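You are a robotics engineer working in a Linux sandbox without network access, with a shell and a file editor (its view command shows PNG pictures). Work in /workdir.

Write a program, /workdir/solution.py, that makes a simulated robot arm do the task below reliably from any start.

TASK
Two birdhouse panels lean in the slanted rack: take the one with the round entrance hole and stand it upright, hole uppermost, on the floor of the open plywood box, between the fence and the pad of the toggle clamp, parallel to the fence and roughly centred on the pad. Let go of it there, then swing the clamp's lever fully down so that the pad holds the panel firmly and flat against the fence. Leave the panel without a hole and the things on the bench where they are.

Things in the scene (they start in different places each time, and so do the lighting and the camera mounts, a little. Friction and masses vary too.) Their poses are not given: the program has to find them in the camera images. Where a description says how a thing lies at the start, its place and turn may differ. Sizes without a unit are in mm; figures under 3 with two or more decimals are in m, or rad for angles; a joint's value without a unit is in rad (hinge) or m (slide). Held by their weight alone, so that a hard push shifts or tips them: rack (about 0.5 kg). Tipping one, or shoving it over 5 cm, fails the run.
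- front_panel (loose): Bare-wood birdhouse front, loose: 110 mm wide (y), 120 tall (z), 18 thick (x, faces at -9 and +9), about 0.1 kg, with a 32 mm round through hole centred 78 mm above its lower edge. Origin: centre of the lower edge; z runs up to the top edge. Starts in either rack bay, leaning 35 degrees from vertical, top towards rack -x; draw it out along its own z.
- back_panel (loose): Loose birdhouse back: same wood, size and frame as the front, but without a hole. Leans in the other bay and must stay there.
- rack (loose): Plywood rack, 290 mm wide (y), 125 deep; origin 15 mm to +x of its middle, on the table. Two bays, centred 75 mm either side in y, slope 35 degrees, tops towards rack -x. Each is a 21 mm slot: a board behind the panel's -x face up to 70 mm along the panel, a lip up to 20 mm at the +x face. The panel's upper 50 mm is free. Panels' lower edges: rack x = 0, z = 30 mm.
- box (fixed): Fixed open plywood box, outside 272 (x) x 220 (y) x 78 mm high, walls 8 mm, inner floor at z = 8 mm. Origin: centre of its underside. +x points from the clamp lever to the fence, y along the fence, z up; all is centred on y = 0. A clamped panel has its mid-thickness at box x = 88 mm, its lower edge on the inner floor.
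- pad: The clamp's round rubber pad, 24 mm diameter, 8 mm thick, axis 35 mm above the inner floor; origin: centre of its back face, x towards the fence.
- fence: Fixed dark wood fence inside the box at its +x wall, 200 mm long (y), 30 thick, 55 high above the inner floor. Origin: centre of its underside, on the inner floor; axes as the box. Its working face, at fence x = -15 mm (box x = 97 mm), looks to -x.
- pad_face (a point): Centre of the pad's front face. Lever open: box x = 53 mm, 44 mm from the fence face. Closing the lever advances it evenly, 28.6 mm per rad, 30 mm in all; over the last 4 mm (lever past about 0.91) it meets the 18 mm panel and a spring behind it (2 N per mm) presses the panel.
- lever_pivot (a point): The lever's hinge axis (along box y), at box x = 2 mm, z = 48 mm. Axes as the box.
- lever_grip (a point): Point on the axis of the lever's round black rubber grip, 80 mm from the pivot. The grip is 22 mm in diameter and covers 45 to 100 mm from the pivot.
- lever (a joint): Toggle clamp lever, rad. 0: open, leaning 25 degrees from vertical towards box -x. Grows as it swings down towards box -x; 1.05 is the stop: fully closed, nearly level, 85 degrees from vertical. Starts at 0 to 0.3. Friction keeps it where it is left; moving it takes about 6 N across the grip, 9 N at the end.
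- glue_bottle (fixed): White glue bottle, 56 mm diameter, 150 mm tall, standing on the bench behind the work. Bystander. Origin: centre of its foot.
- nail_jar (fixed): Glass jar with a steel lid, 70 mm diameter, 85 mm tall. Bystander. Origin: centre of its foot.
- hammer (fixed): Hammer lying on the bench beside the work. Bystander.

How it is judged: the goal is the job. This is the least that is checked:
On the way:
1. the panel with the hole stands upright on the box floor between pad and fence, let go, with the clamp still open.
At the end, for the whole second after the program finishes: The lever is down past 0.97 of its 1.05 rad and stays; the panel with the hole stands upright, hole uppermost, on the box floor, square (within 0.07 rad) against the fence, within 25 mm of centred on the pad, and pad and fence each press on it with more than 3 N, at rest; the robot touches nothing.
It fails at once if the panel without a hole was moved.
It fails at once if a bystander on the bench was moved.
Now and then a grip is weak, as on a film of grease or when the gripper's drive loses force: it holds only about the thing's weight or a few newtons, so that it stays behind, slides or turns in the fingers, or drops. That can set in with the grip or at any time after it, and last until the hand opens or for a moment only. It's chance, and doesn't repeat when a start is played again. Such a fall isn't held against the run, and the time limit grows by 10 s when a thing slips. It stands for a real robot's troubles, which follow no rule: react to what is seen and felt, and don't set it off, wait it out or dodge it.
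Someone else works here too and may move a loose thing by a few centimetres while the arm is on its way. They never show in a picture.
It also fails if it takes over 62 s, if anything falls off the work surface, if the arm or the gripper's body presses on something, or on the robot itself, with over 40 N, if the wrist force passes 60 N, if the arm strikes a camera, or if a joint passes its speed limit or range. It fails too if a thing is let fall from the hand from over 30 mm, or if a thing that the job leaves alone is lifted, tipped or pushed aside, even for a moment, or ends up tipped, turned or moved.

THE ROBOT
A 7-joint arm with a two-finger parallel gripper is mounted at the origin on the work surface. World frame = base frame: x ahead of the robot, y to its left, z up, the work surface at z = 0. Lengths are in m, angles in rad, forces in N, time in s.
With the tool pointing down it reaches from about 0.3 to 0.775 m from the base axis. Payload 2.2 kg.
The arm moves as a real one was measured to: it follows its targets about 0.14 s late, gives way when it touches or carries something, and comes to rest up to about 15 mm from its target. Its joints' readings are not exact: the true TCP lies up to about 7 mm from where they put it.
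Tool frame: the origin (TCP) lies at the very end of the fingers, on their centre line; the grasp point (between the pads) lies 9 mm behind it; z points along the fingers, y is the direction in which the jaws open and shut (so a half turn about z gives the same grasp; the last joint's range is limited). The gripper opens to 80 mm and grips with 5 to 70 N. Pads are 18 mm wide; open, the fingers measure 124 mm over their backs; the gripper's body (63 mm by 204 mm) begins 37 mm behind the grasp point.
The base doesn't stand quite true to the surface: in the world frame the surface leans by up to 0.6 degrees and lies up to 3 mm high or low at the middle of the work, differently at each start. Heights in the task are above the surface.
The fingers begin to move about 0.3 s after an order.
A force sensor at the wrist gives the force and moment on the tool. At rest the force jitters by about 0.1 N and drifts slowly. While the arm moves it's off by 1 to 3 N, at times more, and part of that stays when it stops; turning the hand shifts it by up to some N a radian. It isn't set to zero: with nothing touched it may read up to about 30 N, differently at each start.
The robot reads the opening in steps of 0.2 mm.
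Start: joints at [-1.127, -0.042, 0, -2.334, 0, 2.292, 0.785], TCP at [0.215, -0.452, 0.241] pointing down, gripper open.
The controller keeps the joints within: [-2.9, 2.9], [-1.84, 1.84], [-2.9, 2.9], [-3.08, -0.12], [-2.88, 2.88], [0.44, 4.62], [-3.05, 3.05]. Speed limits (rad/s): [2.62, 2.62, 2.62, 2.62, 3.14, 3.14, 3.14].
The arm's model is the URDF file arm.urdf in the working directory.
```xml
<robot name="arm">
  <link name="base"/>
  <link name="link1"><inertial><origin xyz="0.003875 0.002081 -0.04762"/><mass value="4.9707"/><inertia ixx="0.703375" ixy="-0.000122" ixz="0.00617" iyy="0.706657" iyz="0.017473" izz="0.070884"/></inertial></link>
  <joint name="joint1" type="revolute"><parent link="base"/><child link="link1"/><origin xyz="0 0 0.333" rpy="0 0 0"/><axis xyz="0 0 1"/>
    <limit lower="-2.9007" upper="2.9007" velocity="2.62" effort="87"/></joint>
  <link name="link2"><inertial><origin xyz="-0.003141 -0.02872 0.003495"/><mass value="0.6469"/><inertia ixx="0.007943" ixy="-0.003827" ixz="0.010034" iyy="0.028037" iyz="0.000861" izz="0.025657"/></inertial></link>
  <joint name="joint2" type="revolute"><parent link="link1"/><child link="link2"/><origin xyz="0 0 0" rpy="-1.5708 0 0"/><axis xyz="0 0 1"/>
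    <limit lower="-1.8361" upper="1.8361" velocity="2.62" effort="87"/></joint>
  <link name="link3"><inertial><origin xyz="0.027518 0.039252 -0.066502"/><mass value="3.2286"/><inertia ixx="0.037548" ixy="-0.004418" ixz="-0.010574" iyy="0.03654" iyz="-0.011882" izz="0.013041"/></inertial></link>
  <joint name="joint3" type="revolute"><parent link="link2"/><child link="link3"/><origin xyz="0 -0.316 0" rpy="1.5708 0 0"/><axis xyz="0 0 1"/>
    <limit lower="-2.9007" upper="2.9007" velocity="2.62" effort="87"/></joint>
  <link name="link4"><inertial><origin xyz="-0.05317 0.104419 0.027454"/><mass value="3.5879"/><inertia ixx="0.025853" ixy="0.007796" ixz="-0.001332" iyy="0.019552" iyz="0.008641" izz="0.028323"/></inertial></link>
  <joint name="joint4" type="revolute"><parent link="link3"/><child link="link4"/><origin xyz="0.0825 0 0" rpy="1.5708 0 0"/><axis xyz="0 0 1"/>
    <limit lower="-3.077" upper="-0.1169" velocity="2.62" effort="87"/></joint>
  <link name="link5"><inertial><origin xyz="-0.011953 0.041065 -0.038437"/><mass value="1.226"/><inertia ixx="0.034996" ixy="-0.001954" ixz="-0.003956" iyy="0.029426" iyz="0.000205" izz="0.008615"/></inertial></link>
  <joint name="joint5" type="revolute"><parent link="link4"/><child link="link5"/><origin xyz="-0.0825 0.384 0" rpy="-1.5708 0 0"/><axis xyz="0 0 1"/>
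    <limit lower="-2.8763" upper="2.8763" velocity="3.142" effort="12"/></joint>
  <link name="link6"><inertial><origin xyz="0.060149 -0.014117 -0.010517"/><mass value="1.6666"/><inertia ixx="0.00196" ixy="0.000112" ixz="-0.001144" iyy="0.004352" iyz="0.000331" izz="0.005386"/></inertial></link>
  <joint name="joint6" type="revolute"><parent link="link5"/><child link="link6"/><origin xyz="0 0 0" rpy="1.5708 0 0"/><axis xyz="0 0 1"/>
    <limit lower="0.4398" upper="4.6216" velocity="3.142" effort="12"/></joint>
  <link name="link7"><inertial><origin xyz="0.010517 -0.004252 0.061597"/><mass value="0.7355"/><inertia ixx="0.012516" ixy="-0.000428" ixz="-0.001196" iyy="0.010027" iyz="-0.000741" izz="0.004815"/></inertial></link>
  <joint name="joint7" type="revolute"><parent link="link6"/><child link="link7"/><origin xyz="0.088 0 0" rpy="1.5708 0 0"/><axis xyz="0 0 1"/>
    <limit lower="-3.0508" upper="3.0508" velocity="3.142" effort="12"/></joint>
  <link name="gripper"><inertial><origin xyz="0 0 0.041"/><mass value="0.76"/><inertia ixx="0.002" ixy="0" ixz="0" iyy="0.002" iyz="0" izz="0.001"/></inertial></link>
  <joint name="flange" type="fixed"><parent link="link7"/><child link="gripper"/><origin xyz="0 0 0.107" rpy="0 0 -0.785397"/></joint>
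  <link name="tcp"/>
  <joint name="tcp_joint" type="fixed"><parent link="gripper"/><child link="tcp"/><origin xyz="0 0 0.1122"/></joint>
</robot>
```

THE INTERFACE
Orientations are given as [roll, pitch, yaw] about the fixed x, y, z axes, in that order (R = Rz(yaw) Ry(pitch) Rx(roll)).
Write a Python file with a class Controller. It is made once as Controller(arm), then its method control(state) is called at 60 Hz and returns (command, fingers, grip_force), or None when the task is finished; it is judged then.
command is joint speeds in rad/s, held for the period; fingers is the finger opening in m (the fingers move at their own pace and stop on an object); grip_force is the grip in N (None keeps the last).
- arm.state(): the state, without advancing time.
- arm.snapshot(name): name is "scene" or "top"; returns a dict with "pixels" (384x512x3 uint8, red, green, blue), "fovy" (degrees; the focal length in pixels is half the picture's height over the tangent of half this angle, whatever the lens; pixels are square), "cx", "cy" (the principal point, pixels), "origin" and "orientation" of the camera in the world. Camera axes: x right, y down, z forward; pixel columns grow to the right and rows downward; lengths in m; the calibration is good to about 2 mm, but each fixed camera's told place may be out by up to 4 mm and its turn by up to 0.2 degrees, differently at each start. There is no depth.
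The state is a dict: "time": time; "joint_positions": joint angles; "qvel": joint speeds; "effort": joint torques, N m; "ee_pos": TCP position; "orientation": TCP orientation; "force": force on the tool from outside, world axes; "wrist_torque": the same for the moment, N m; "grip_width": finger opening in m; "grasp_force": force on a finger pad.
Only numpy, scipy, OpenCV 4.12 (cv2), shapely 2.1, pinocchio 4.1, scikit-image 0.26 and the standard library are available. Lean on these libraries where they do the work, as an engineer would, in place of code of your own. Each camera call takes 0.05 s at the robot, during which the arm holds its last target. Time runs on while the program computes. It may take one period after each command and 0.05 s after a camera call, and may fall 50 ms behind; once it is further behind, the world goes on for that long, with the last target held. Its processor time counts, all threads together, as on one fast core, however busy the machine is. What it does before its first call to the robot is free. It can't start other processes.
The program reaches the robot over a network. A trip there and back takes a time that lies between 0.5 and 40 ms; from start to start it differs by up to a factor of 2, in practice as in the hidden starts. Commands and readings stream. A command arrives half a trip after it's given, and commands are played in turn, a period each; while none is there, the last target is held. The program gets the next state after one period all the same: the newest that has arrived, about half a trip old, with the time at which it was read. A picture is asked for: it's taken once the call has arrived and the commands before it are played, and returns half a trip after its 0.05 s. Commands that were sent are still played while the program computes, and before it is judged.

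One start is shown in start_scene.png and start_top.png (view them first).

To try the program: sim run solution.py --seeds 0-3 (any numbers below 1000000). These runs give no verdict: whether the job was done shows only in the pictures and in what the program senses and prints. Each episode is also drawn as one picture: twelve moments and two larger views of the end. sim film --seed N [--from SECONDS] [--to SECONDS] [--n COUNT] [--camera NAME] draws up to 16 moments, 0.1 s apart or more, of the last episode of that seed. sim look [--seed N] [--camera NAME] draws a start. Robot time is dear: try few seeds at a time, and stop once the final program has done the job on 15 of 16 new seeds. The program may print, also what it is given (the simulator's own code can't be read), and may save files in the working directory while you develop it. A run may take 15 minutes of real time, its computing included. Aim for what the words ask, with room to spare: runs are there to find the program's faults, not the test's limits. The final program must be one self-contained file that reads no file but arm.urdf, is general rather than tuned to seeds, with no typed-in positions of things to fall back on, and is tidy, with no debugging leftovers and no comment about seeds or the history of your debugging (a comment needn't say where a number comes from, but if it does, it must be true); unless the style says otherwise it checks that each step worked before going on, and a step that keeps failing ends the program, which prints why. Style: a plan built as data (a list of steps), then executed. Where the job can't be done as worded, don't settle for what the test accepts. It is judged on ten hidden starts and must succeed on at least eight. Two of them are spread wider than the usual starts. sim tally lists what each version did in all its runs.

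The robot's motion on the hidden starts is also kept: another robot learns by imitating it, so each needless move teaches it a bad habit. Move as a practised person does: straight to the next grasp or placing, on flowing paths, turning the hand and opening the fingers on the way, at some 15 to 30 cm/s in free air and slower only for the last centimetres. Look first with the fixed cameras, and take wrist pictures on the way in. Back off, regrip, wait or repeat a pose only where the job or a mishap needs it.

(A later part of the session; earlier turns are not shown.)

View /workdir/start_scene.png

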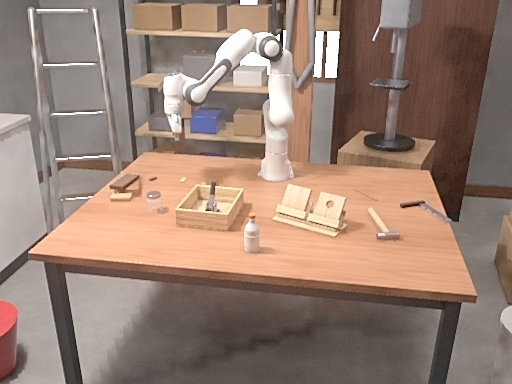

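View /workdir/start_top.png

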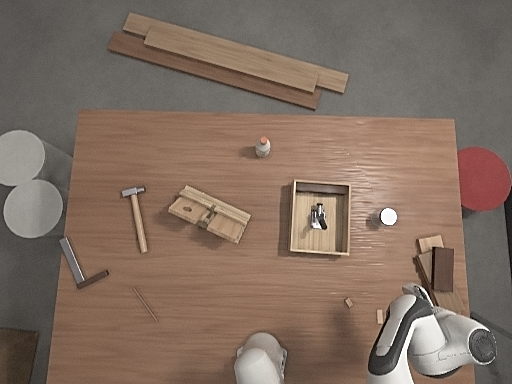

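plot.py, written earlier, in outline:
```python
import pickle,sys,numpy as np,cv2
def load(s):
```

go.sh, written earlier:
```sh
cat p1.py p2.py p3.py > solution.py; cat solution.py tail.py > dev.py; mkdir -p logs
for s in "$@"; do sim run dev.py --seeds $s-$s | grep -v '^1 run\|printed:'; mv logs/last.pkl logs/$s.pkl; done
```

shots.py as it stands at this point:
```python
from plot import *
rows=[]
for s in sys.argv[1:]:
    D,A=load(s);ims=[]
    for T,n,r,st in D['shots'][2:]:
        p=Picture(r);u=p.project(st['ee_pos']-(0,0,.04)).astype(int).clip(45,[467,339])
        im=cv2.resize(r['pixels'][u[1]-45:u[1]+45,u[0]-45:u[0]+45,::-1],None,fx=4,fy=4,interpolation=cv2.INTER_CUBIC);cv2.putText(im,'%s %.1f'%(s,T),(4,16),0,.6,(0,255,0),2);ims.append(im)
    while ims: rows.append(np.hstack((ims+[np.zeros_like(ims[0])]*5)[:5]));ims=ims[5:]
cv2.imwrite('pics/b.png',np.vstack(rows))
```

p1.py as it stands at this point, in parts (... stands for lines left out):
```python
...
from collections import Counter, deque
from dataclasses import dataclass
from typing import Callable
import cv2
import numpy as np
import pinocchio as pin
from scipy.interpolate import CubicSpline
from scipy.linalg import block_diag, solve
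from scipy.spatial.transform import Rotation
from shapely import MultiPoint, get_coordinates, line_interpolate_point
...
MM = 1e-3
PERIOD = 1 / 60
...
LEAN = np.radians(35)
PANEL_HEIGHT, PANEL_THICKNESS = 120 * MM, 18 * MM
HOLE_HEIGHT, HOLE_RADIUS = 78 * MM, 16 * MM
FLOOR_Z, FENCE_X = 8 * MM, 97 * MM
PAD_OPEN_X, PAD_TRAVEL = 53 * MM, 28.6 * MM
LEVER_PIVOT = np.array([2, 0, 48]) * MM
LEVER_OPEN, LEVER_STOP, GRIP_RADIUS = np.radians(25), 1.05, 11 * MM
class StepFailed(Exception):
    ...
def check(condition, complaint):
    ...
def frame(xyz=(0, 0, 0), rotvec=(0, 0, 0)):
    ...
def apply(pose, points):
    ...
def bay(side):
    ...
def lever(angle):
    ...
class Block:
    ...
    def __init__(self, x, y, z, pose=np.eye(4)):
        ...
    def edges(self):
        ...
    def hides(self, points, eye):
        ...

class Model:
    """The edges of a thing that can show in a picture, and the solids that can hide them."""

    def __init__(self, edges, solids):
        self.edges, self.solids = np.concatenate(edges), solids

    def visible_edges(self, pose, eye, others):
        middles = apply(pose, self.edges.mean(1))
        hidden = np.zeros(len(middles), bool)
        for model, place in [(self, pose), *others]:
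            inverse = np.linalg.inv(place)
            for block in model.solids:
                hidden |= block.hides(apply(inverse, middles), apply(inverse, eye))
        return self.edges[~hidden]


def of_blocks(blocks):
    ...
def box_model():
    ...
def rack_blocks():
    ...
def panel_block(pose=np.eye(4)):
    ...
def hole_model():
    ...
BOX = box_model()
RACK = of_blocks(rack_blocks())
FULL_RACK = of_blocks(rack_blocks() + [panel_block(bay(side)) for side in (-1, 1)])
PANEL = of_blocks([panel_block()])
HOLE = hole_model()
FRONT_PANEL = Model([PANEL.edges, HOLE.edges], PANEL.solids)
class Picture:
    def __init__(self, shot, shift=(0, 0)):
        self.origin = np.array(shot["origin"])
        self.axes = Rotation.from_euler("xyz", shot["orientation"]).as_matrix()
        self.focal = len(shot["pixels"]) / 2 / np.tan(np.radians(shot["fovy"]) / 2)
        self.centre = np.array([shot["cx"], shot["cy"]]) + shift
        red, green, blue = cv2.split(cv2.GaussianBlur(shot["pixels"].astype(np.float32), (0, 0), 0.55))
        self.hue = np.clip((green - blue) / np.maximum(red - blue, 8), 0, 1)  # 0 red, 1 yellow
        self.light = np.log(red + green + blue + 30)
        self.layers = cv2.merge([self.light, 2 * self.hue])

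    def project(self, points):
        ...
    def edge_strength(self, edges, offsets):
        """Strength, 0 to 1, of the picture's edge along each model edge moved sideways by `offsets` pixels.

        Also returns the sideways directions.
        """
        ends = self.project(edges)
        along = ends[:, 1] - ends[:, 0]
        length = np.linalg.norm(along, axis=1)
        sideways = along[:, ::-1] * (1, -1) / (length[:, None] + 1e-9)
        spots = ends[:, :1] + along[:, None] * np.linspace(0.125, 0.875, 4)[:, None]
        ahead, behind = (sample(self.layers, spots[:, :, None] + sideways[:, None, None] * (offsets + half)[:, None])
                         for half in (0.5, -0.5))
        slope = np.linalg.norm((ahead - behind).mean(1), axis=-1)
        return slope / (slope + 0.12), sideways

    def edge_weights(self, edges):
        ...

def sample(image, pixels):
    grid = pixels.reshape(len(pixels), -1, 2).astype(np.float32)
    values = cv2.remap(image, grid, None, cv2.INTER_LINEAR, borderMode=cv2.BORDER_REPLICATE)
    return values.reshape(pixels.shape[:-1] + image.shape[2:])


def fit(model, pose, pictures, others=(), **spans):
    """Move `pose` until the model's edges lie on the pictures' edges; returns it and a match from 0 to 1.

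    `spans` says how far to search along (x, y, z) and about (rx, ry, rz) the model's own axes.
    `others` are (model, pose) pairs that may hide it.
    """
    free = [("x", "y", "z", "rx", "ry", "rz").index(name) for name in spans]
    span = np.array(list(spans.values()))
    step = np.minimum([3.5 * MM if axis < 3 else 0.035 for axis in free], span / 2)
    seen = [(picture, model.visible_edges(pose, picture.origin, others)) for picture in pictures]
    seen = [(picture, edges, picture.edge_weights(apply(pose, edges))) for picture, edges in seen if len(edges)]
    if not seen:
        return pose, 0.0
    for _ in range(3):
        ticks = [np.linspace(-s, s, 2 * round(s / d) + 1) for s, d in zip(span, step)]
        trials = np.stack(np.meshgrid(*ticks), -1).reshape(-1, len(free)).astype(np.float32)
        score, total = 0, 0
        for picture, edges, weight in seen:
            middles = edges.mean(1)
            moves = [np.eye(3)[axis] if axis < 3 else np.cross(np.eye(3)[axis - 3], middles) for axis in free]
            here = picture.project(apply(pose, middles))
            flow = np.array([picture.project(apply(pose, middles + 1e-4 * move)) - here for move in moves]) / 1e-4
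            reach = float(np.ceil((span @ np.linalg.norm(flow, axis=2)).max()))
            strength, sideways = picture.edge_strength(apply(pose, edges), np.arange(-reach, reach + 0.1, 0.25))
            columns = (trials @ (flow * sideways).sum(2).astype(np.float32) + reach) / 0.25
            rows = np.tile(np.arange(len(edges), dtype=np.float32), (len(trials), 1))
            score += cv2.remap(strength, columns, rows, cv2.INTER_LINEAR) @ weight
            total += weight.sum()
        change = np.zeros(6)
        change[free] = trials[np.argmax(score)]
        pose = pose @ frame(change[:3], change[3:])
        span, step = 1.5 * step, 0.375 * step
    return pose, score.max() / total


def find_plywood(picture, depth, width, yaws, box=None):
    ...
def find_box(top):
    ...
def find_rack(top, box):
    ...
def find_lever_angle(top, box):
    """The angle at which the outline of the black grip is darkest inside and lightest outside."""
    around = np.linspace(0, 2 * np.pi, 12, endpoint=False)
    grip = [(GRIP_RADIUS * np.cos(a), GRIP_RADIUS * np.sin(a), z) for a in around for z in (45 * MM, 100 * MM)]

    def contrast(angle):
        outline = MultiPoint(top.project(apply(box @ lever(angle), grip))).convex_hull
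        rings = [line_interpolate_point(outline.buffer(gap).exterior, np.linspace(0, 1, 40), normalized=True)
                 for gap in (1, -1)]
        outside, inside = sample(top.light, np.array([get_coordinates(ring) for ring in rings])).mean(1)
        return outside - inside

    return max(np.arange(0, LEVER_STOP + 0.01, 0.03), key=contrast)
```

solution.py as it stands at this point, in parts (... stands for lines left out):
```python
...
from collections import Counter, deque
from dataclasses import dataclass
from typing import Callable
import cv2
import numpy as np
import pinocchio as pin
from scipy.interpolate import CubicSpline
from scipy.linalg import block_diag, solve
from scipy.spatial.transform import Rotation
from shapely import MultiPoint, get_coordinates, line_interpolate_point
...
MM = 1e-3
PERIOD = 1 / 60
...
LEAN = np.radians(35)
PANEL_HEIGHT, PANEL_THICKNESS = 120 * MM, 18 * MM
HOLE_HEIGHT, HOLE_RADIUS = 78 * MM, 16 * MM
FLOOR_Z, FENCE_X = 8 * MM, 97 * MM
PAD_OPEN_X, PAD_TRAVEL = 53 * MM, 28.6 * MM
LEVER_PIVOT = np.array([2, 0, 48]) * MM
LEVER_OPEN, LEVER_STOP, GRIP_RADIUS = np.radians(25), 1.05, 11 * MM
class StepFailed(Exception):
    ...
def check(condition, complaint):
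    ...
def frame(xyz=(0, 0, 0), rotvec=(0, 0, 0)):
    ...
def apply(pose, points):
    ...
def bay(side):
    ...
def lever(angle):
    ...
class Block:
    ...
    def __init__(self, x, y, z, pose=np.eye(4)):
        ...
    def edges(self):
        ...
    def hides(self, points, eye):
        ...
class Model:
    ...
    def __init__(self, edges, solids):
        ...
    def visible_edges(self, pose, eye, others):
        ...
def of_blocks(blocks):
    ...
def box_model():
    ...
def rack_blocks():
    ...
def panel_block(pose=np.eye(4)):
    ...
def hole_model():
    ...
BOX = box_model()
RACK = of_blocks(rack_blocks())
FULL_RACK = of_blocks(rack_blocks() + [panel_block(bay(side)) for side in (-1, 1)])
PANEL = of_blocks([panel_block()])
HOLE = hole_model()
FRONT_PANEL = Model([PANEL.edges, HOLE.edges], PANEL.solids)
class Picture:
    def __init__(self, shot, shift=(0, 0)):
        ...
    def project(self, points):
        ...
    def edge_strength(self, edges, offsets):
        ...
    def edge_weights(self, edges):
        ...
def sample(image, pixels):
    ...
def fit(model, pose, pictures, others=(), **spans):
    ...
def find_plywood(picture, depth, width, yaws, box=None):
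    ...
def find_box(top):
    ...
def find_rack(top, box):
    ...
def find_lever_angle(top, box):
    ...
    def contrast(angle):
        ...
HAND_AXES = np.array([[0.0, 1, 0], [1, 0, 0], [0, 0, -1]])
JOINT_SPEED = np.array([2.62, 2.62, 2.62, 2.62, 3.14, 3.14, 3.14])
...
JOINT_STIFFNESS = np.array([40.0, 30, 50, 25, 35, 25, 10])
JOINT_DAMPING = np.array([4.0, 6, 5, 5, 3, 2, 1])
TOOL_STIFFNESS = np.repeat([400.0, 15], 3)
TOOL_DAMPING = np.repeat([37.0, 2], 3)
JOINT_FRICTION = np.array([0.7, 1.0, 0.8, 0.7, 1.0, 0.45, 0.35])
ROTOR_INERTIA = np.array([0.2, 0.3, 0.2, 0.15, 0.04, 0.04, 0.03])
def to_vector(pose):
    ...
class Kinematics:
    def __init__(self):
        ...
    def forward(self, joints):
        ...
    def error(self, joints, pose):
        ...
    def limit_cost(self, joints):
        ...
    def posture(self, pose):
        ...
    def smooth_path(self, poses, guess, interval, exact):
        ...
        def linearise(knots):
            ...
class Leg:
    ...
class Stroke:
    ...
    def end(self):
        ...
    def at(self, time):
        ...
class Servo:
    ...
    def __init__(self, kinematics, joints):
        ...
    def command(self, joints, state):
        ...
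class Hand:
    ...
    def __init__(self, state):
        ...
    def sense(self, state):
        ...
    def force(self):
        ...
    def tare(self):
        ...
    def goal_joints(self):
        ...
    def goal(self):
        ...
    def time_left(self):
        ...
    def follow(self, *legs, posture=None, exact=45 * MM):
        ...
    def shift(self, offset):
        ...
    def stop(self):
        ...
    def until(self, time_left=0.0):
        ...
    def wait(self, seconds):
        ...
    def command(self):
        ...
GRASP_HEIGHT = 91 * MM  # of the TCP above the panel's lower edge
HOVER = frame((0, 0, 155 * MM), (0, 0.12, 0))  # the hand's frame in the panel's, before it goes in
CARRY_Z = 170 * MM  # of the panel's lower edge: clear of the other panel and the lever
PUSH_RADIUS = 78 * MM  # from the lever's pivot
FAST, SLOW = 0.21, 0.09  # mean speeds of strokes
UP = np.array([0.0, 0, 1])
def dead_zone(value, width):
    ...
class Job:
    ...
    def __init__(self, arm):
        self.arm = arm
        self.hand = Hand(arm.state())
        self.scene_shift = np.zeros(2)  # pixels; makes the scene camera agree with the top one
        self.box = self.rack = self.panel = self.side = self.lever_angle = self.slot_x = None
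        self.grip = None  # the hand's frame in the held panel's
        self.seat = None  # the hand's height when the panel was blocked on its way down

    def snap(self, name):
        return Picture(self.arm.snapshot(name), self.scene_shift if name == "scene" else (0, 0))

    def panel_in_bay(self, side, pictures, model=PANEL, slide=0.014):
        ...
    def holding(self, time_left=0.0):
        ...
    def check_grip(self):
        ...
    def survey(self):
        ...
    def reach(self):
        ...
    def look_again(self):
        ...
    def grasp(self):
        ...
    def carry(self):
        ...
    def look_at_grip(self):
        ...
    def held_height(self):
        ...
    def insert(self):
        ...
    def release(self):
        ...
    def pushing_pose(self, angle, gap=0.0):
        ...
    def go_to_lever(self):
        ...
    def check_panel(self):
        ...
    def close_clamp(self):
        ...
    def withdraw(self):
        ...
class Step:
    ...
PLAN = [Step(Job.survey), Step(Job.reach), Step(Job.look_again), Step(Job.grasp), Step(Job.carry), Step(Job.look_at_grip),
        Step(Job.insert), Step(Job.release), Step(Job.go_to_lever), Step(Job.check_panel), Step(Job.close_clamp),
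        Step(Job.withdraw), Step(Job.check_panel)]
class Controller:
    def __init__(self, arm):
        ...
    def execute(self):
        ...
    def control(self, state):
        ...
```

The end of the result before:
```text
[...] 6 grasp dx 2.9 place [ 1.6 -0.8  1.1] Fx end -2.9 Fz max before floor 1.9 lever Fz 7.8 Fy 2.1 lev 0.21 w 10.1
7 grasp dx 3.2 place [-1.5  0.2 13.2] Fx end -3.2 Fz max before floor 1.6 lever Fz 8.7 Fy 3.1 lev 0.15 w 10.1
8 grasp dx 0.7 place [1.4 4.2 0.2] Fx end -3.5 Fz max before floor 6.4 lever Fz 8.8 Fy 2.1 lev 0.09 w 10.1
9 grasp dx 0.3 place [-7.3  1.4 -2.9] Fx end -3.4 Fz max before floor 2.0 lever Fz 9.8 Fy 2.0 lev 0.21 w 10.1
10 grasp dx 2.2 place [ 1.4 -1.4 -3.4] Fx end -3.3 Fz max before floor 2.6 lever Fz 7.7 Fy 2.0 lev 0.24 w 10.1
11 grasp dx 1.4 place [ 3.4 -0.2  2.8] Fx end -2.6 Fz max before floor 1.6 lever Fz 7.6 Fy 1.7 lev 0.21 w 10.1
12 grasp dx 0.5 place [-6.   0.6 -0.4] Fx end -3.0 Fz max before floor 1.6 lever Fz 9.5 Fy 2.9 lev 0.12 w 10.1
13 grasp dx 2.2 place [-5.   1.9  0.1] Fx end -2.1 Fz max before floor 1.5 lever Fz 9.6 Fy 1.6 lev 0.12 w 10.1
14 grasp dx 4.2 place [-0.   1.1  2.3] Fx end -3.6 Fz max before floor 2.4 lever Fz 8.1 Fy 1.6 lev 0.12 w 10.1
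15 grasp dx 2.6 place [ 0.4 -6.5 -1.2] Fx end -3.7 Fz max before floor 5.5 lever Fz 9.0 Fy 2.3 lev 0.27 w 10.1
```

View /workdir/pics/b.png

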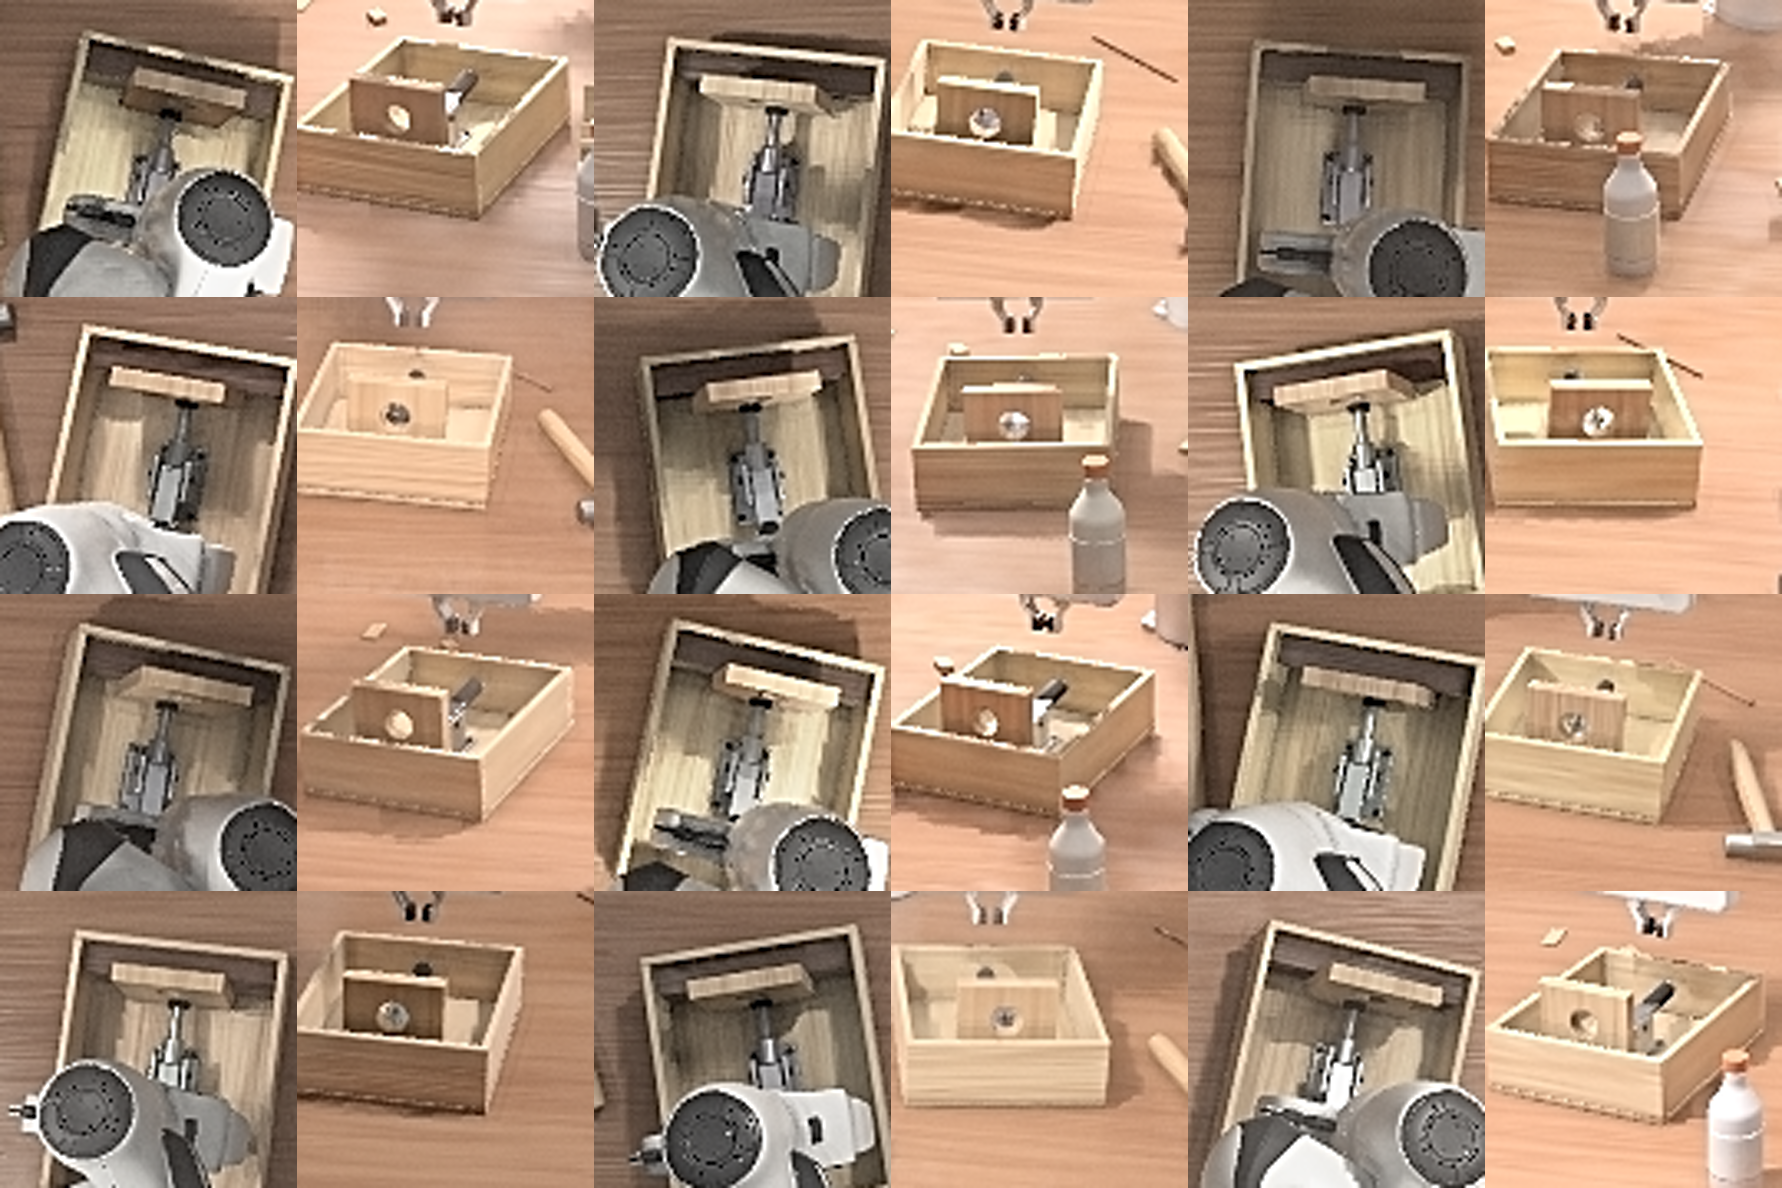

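```bash
cd /workdir; cat >> tail.py <<'E'
        if r is not None and os.path.exists('fault.txt'):
            name, frac = open('fault.txt').read().split()[:2]
            if s.current == name and not hasattr(s, 'fire'): s.fire = st['time'] + float(frac) - 0.3
            if 0 < st['time'] - getattr(s, 'fire', 1e9) < 0.3: r = (r[0], 0.0215, r[2])
        return r
E
python3 - <<'E'
s=open('tail.py').read().replace("        return r\n        if r is not None","        if r is not None");open('tail.py','w').write(s)
E
i=0; for c in "5 0.5" "4 0.9" "13 1.2" "10 1.5" "9 1.8" "14 2.0" "6 2.2" "12 3.3"; do set -- $c; echo "carry $2" > fault.txt; bash go.sh $1 | grep -v dbg; cp logs/$1.pkl logs/d$1.pkl; done; rm fault.txt
cat > shots2.py <<'E'
from plot import *
rows=[]
for s in sys.argv[1:]:
    D,A=load(s);sh={n:r for T,n,r,st in D['shots']}
    rows.append(np.vstack([cv2.resize(sh['top']['pixels'][130:290,140:380,::-1],None,fx=2,fy=2),cv2.resize(sh['scene']['pixels'][130:270,150:390,::-1],None,fx=2,fy=2)]))
while len(rows)%4: rows.append(rows[0]*0)
cv2.imwrite('pics/b.png',np.vstack([np.hstack(rows[i:i+4]) for i in range(0,len(rows),4)]))
E
python3 shots2.py 5 4 13 10 9 14 6 12
```

View /workdir/pics/b.png

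```text
seed 5: ran (7.79 s)
 {'wrist_N': 2.65, 'joint_speed': 0.36}
    carry the panel is not between the fingers
     survey@0.0 reach@0.3 grasp@2.1 carry@4.4
    WEAK 4.40..6.35 min 0.0
    pics/film_41_5.png
seed 4: ran (9.92 s)
 {'wrist_N': 2.58, 'joint_speed': 0.41}
    carry the panel is not between the fingers
     survey@0.0 reach@0.3 grasp@3.9 carry@6.2
    WEAK 7.08..8.50 min 0.0
    pics/film_42_4.png
seed 13: ran (8.64 s)
 {'wrist_N': 3.15, 'joint_speed': 0.63}
    carry the panel is not between the fingers
     survey@0.0 reach@0.3 grasp@2.2 carry@4.5
    WEAK 4.55..7.20 min 0.0
    pics/film_43_13.png
seed 10: ran (10.34 s)
 {'wrist_N': 3.57, 'joint_speed': 0.51}
    carry the panel is not between the fingers
     survey@0.0 reach@0.3 grasp@3.7 carry@6.0
    WEAK 7.50..8.90 min 0.0
    pics/film_44_10.png
seed 9: ran (9.45 s)
 {'wrist_N': 3.14, 'joint_speed': 0.31}
    carry the panel is not between the fingers
     survey@0.0 reach@0.3 grasp@2.5 carry@4.8
    WEAK 6.62..8.03 min 0.0
    pics/film_45_9.png
seed 14: ran (9.62 s)
 {'wrist_N': 2.83, 'joint_speed': 0.6}
    carry the panel is not between the fingers
     survey@0.0 reach@0.3 grasp@2.5 carry@4.7
    WEAK 4.72..8.18 min 0.0
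    pics/film_46_14.png
seed 6: ran (11.49 s)
 {'wrist_N': 2.58, 'joint_speed': 0.35}
    carry the panel is not between the fingers
     survey@0.0 reach@0.3 grasp@4.1 carry@6.4
    WEAK 6.40..10.05 min 0.0
    pics/film_47_6.png
seed 12: ran (10.9 s)
 {'wrist_N': 3.28, 'joint_speed': 0.62}
    look_at_grip the panel is not between the fingers
     survey@0.0 reach@0.3 grasp@2.4 carry@4.7 look_at_grip@8.4
    WEAK 4.66..8.38 min 0.0
    pics/film_48_12.png
```

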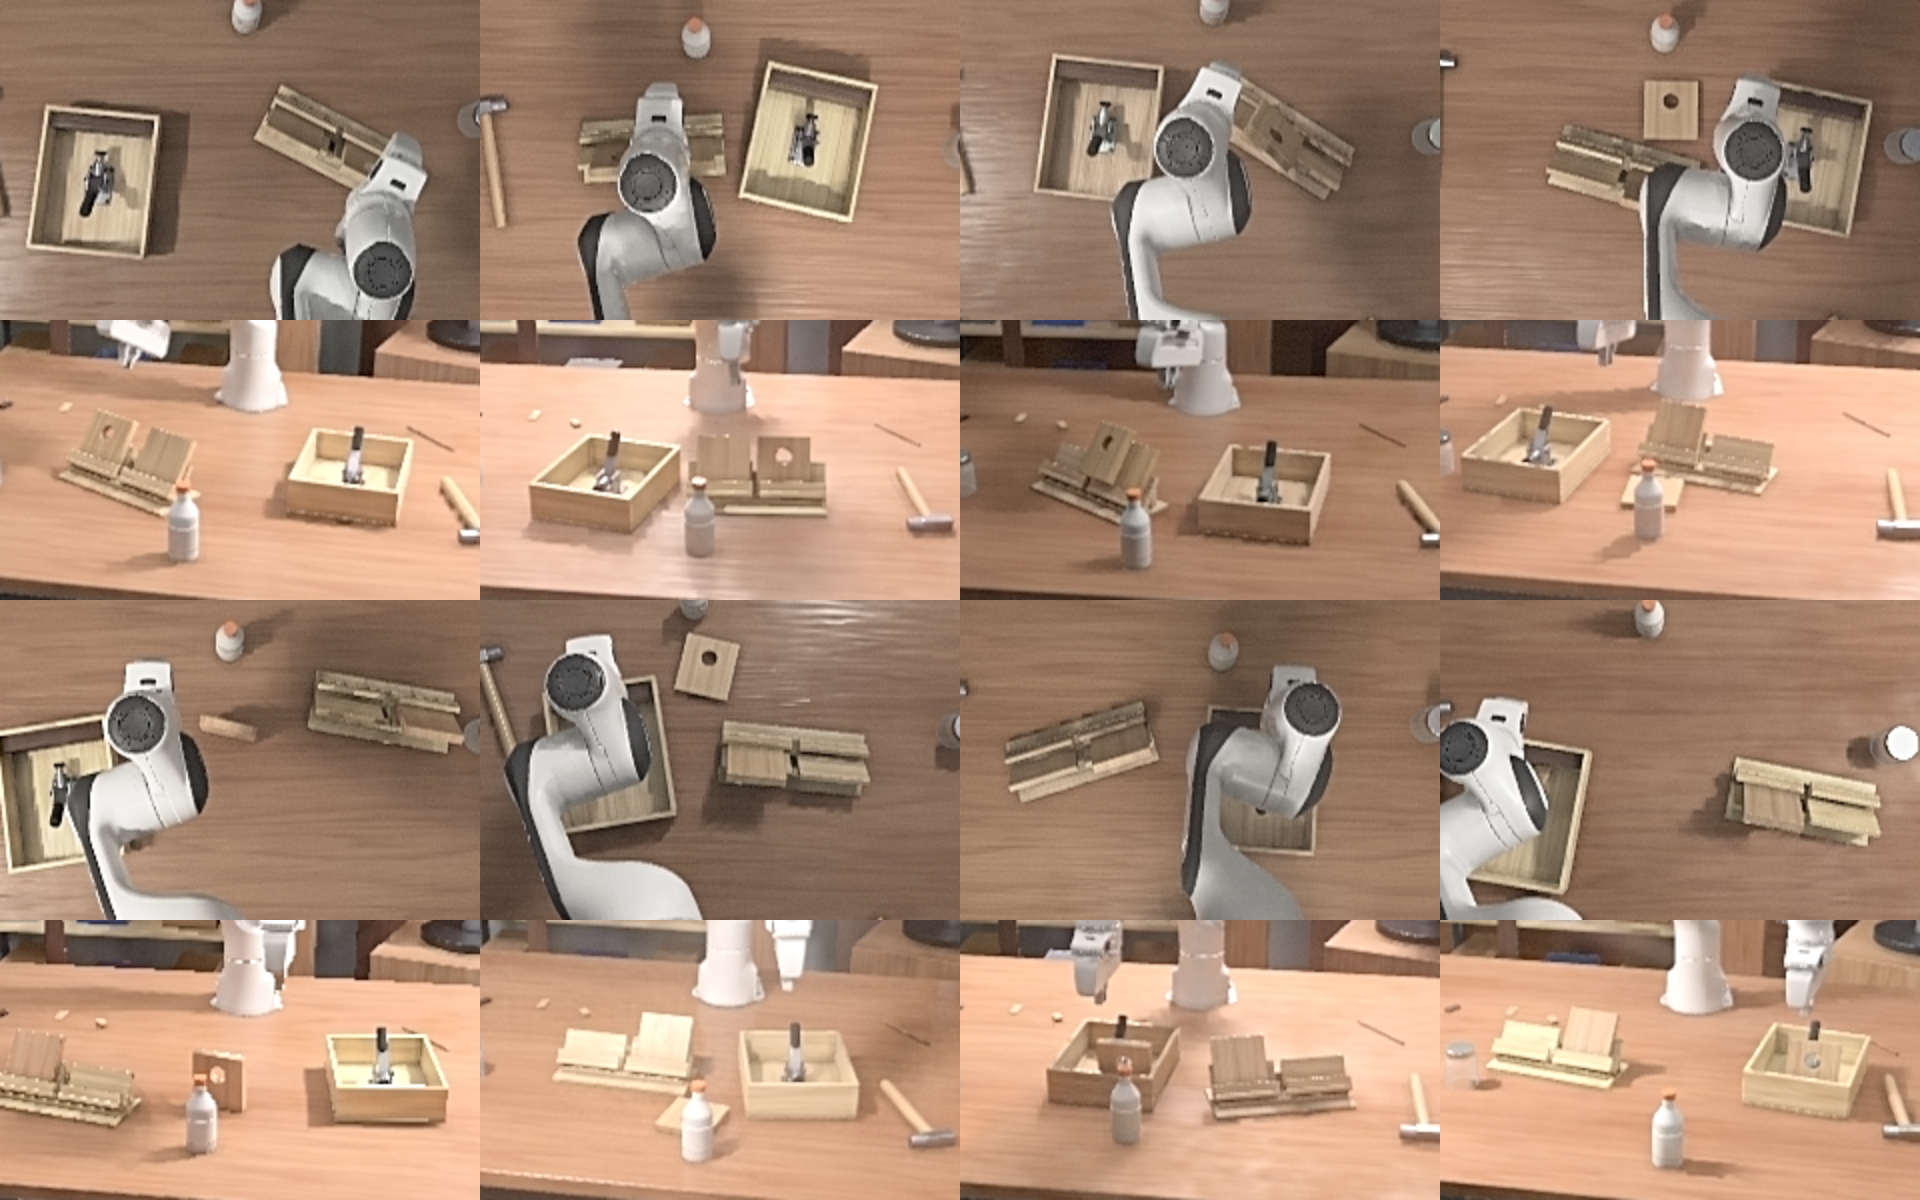

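```bash
cd /workdir; python3 - <<'E'
s=open('p1.py').read()
s=s.replace('''        self.layers = cv2.merge([self.light, 2 * self.hue])
''','''        self.layers = cv2.merge([self.light, 2 * self.hue])
        self.earlier = None  # a picture whose edges are to be discounted in this one
''')
s=s.replace('''        return slope / (slope + 0.12), sideways
''','''        strength = slope / (slope + 0.12)
        if self.earlier is not None:
            strength = np.maximum(strength - 0.7 * self.earlier.edge_strength(edges, offsets)[0], 0)
        return strength, sideways
''')
s=s.replace("def fit(model, pose, pictures, others=(), **spans):","def fit(model, pose, pictures, others=(), grid=3.5 * MM, **spans):").replace("np.minimum([3.5 * MM if axis","np.minimum([grid if axis").replace("the model's own axes.\n","the model's own axes, at first\n    in steps of `grid`.").replace("`grid`.    `others`","`grid`. `others`")
s=s.replace("np.arange(0, LEVER_STOP + 0.01, 0.03)","np.linspace(0, 0.39, 14)")
s=s.rstrip()+'''


def find_fallen_panel(pictures, others, spot, yaw):
    """The best match for a panel that stands or leans near `spot`, turned roughly to `yaw`."""
    middle = frame((0, 0, PANEL_HEIGHT / 2))
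    centred = FRONT_PANEL.about(middle)
    guesses = [frame((*spot[:2], 0.08), (0, 0, yaw + turn)) @ frame(rotvec=(0, lean, 0))
               for turn in np.linspace(-0.6, 0.6, 9) for lean in np.linspace(-0.9, 0.45, 10)]
    found = [fit(centred, guess, pictures, grid=6 * MM, x=0.078, y=0.102, z=0.048) for guess in guesses]
    for keep in (12, 4, 2):
        found = [fit(centred, pose, pictures, others, x=0.007, y=0.007, z=0.007, rx=0.07, ry=0.07, rz=0.07)
                 for pose, _ in sorted(found, key=lambda option: -option[1])[:keep]]
    pose, match = max(found, key=lambda option: option[1])
    return pose @ np.linalg.inv(middle), match


'''
s=s.replace('''    def visible_edges(''','''    def about(self, origin):
        """The same model, described in the frame `origin`."""
        inverse = np.linalg.inv(origin)
        return Model([apply(inverse, self.edges)],
                     [Block(*np.c_[block.low, block.high] / MM, inverse @ block.pose) for block in self.solids])

    def visible_edges(''')
open('p1.py','w').write(s)
E
cat > t10.py <<'E'
from plot import *
import time
np.set_printoptions(suppress=True,precision=3,linewidth=200)
def pics(D,i):
    sh=D['job']['scene_shift'];return [Picture(r,sh if n=='scene' else (0,0)) for T,n,r,st in D['shots'][i]]
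def hole(p,P): return [round(float(fit(HOLE,p,[x],y=.005,z=.005)[1]),2) for x in P]
ims=[]
for s in 'd5 d4 d13 d10 d9 d14 d6 d12'.split():
    D,A=load(s);J=D['job'];P=pics(D,slice(-2,None));O=pics(D,slice(0,2))
    b,mb=fit(FRONT_PANEL,J['rack']@bay(J['side'])@frame((-.0015,0,0)),P,[(RACK,J['rack'])],y=.035)
    g,mg=fit(FRONT_PANEL,J['box']@frame((.083,0,.008)),P[1:],[(BOX,J['box'])],y=.0175,z=.014,rx=.05)
    print(s,'bay %.2f'%mb,hole(b,P),'gap %.2f'%mg,hole(g,P),end=' ')
    for a,o in zip(P,O):a.earlier=o
    t=time.process_time();H=K.forward(A['joint_positions'][-1])[0]
    p,m=find_fallen_panel(P,[(BOX,J['box']),(RACK,J['rack'])],H[:3,3],to_vector(H)[5]);
    for a in P:a.earlier=None
    print('free %.2f'%m,to_vector(p),hole(p,P),'%.1fs'%(time.process_time()-t))
    o=[]
    for a,(T,n,r,st) in zip(P,D['shots'][-2:]):
        u=a.project(apply(p,(0,0,.06))).astype(int)-40;im=cv2.resize(r['pixels'][u[1]:u[1]+80,u[0]:u[0]+80,::-1],None,fx=3,fy=3)
        for e in a.project(apply(p,FRONT_PANEL.visible_edges(p,a.origin,()))): cv2.line(im,*[tuple(x) for x in ((e-u+.5)*3).astype(int)],(255,0,0))
        o.append(im)
    ims.append(np.vstack(o))
cv2.imwrite('pics/b.png',np.hstack(ims))
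rng=np.random.default_rng(0)
for s in (1,2,3,7,8,11,15):
    D,A=load(s);J=D['job'];P=pics(D,slice(2,4));E=[];t=time.process_time()
    for k in range(12):
        a=rng.uniform(0,6.3);r,m=fit(FULL_RACK,J['rack']@frame((.045*np.cos(a),.045*np.sin(a),0),(0,0,rng.uniform(-.2,.2))),P,x=.056,y=.056,rz=.21);E.append(to_vector(np.linalg.inv(J['rack'])@r)[[0,1,5]])
    t=(time.process_time()-t)/12
    b,mb=fit(FRONT_PANEL,J['rack']@bay(J['side'])@frame((-.0015,0,0)),P,[(RACK,J['rack'])],y=.035)
    i=[k for k,x in enumerate(D['shots']) if x[1]=='scene'][3];Q=pics(D,slice(i,i+1));g,mg=fit(FRONT_PANEL,J['box']@frame((.083,0,.008)),Q,[(BOX,J['box'])],y=.0175,z=.014,rx=.05)
    print(s,abs(np.array(E)).max(0),'%.2f %.3fs'%(m,t),'bay %.2f'%mb,hole(b,P),'gap %.2f'%mg,hole(g,Q))
E
OPENBLAS_NUM_THREADS=1 python3 t10.py
```

View /workdir/pics/b.png

```text
d5 bay 0.41 [0.53, 0.48] gap 0.47 [0.76, 0.53] 
Traceback (most recent call last):
  File "/workdir/t10.py", line 15, in <module>
    p,m=find_fallen_panel(P,[(BOX,J['box']),(RACK,J['rack'])],H[:3,3],to_vector(H)[5]);
        ~~~~~~~~~~~~~~~~~^^^^^^^^^^^^^^^^^^^^^^^^^^^^^^^^^^^^^^^^^^^^^^^^^^^^^^^^^^^^^
  File "<string>", line 303, in find_fallen_panel
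  File "<string>", line 235, in fit
cv2.error: OpenCV(4.12.0) /io/opencv/modules/imgproc/src/imgwarp.cpp:1713: error: (-215:Assertion failed) dst.cols < SHRT_MAX && dst.rows < SHRT_MAX && src.cols < SHRT_MAX && src.rows < SHRT_MAX in function 'remap'
```

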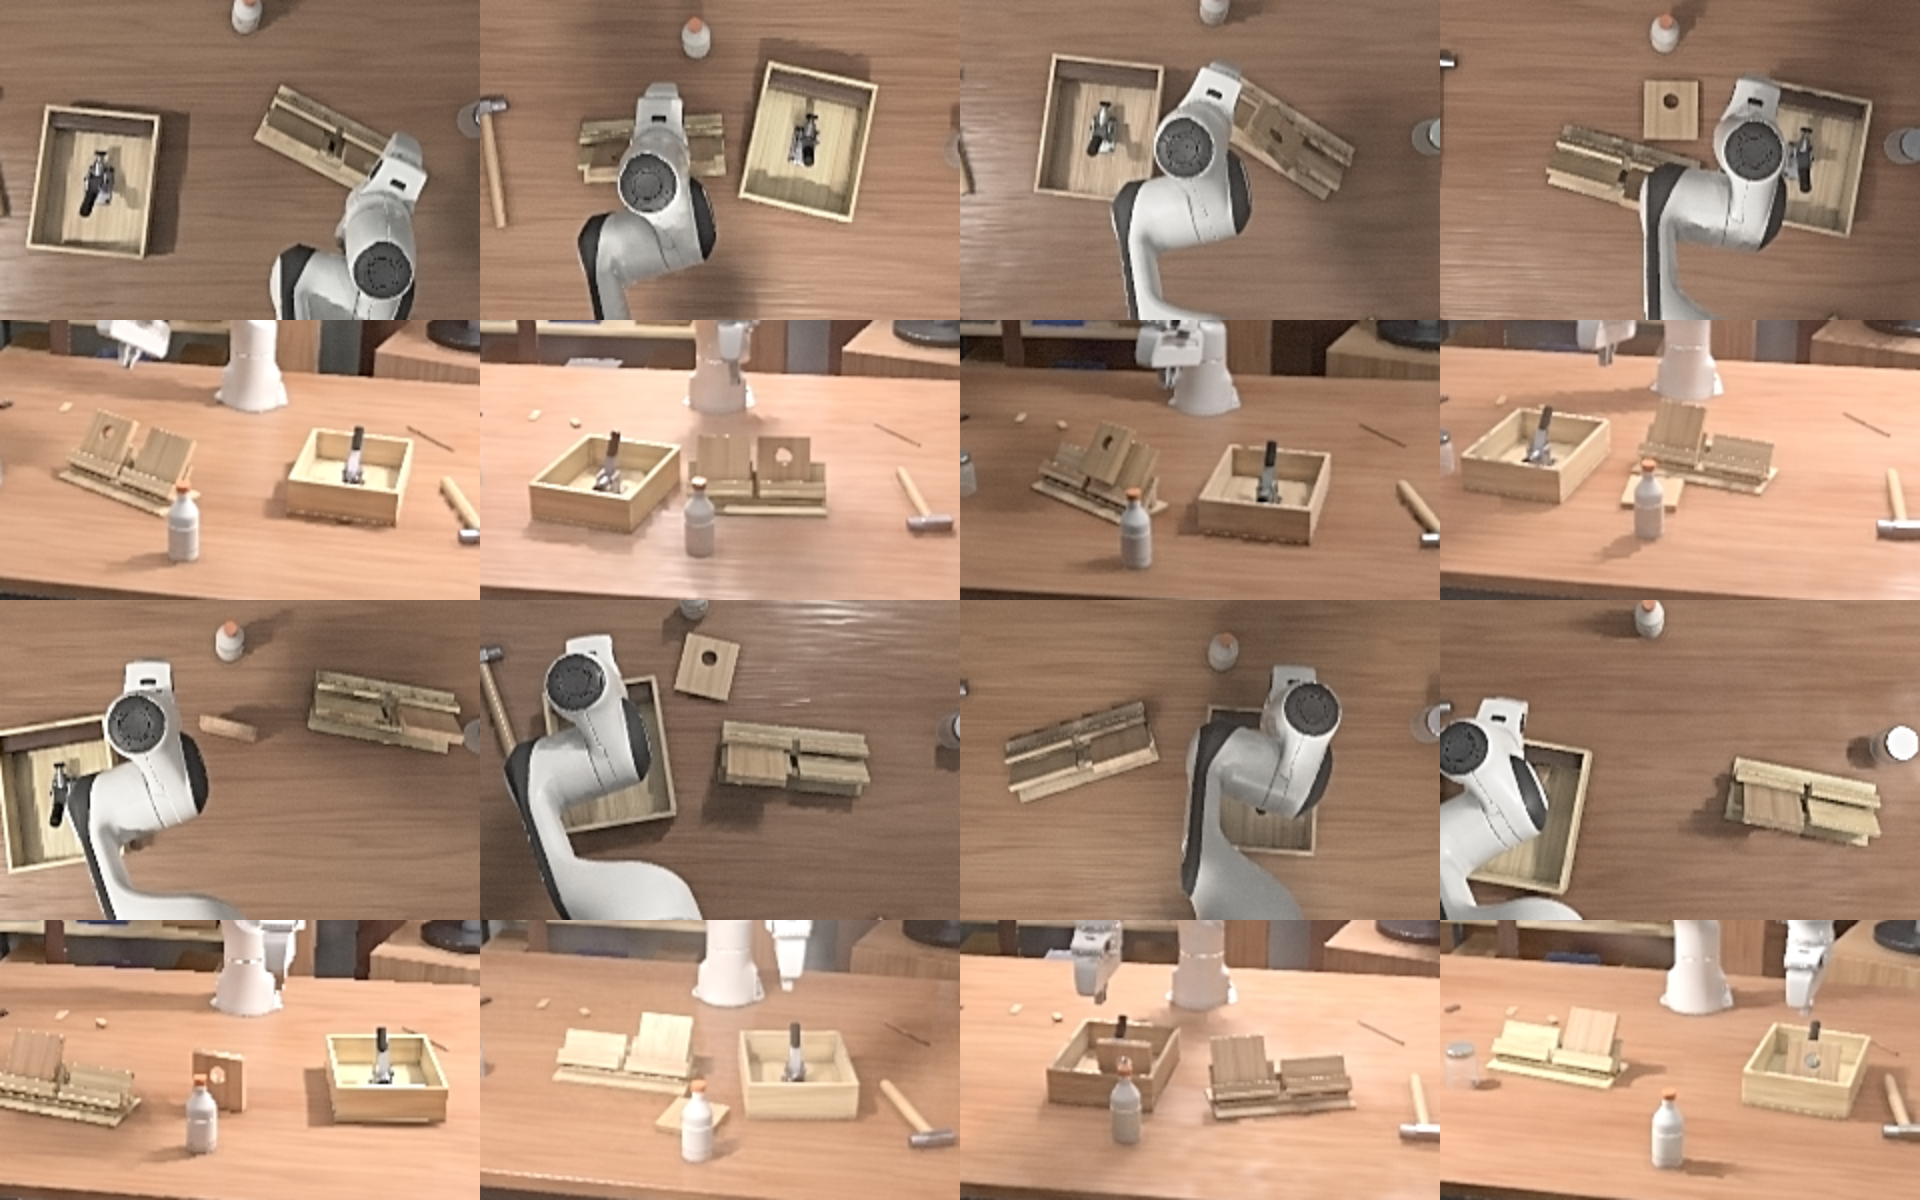

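```bash
cd /workdir; python3 - <<'E'
s=open('p1.py').read()
s=s.replace('''        found = [fit(centred, pose, pictures, others, x=0.007, y=0.007, z=0.007, rx=0.07, ry=0.07, rz=0.07)
                 for pose, _ in sorted(found, key=lambda option: -option[1])[:keep]]
''','''        found = sorted(found, key=lambda option: -option[1])[:keep]
        for spans in (dict(y=0.007, z=0.007, rx=0.21), dict(x=0.007, z=0.007, ry=0.14, rz=0.14)):
            found = [fit(centred, pose, pictures, others, **spans) for pose, _ in found]
''')
open('p1.py','w').write(s)
s=open('t10.py').read()
s=s.replace("    g,mg=fit(FRONT_PANEL,J['box']@frame((.083,0,.008)),P[1:]","    hb=hole(b,P)\n    for a,o in zip(P,O):a.earlier=o\n    g,mg=fit(FRONT_PANEL,J['box']@frame((.083,0,.008)),P[1:]").replace("hole(b,P),'gap %.2f'%mg,hole(g,P)","hb,'gap %.2f'%mg,hole(g,P)").replace("Q=pics(D,slice(i,i+1));","Q=pics(D,slice(i,i+1));Q[0].earlier=pics(D,slice(1,2))[0];")
s=s.replace("H=K.forward(A['joint_positions'][-1])[0]","H=K.forward(A['joint_positions'][min(len(A['time'])-1,np.flatnonzero(A['grasp_force']>5)[-1]+15)])[0]")
open('t10.py','w').write(s)
E
OPENBLAS_NUM_THREADS=1 python3 t10.py
```

View /workdir/pics/b.png

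```text
d5 bay 0.41 [0.53, 0.48] gap 0.14 [0.23, 0.16] free 0.30 [ 0.406 -0.257  0.023 -0.099 -0.722 -0.04 ] [0.48, 0.19] 2.1s
d4 bay 0.46 [0.43, 0.59] gap 0.12 [0.14, 0.17] free 0.41 [ 0.435  0.193 -0.026 -0.054 -0.144  0.138] [0.54, 0.57] 2.0s
d13 bay 0.25 [0.21, 0.19] gap 0.12 [0.17, 0.17] free 0.27 [ 0.554 -0.146  0.04   0.03  -0.297 -0.777] [0.19, 0.66] 2.1s
d10 bay 0.24 [0.34, 0.18] gap 0.10 [0.2, 0.12] free 0.23 [ 0.514  0.022 -0.054  0.109 -0.396 -0.908] [0.3, 0.32] 2.0s
d9 bay 0.22 [0.26, 0.15] gap 0.14 [0.21, 0.23] free 0.46 [ 0.598  0.023 -0.003  0.036 -0.035 -0.229] [0.53, 0.65] 2.1s
d14 bay 0.31 [0.29, 0.26] gap 0.08 [0.06, 0.16] free 0.27 [ 0.548  0.213 -0.045 -0.161 -0.907  0.59 ] [0.38, 0.4] 2.1s
d6 bay 0.24 [0.39, 0.2] gap 0.21 [0.15, 0.2] free 0.35 [ 0.519 -0.1   -0.001 -0.051  0.321 -0.012] [0.25, 0.42] 2.1s
d12 bay 0.37 [0.14, 0.39] gap 0.25 [0.27, 0.21] free 0.27 [ 0.505  0.313  0.014 -0.026  0.017 -0.146] [0.51, 0.39] 2.3s
1 [0.003 0.001 0.009] 0.51 0.051s bay 0.45 [0.39, 0.44] gap 0.43 [0.42]
2 [0.001 0.    0.007] 0.55 0.050s bay 0.46 [0.55, 0.61] gap 0.42 [0.49]
3 [0.001 0.001 0.005] 0.52 0.048s bay 0.54 [0.64, 0.64] gap 0.35 [0.18]
7 [0.001 0.    0.006] 0.53 0.050s bay 0.56 [0.77, 0.67] gap 0.28 [0.24]
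8 [0.001 0.001 0.008] 0.54 0.047s bay 0.49 [0.36, 0.58] gap 0.30 [0.24]
11 [0.001 0.001 0.011] 0.52 0.046s bay 0.38 [0.43, 0.52] gap 0.33 [0.4]
15 [0.001 0.001 0.011] 0.52 0.048s bay 0.57 [0.72, 0.71] gap 0.41 [0.36]
```

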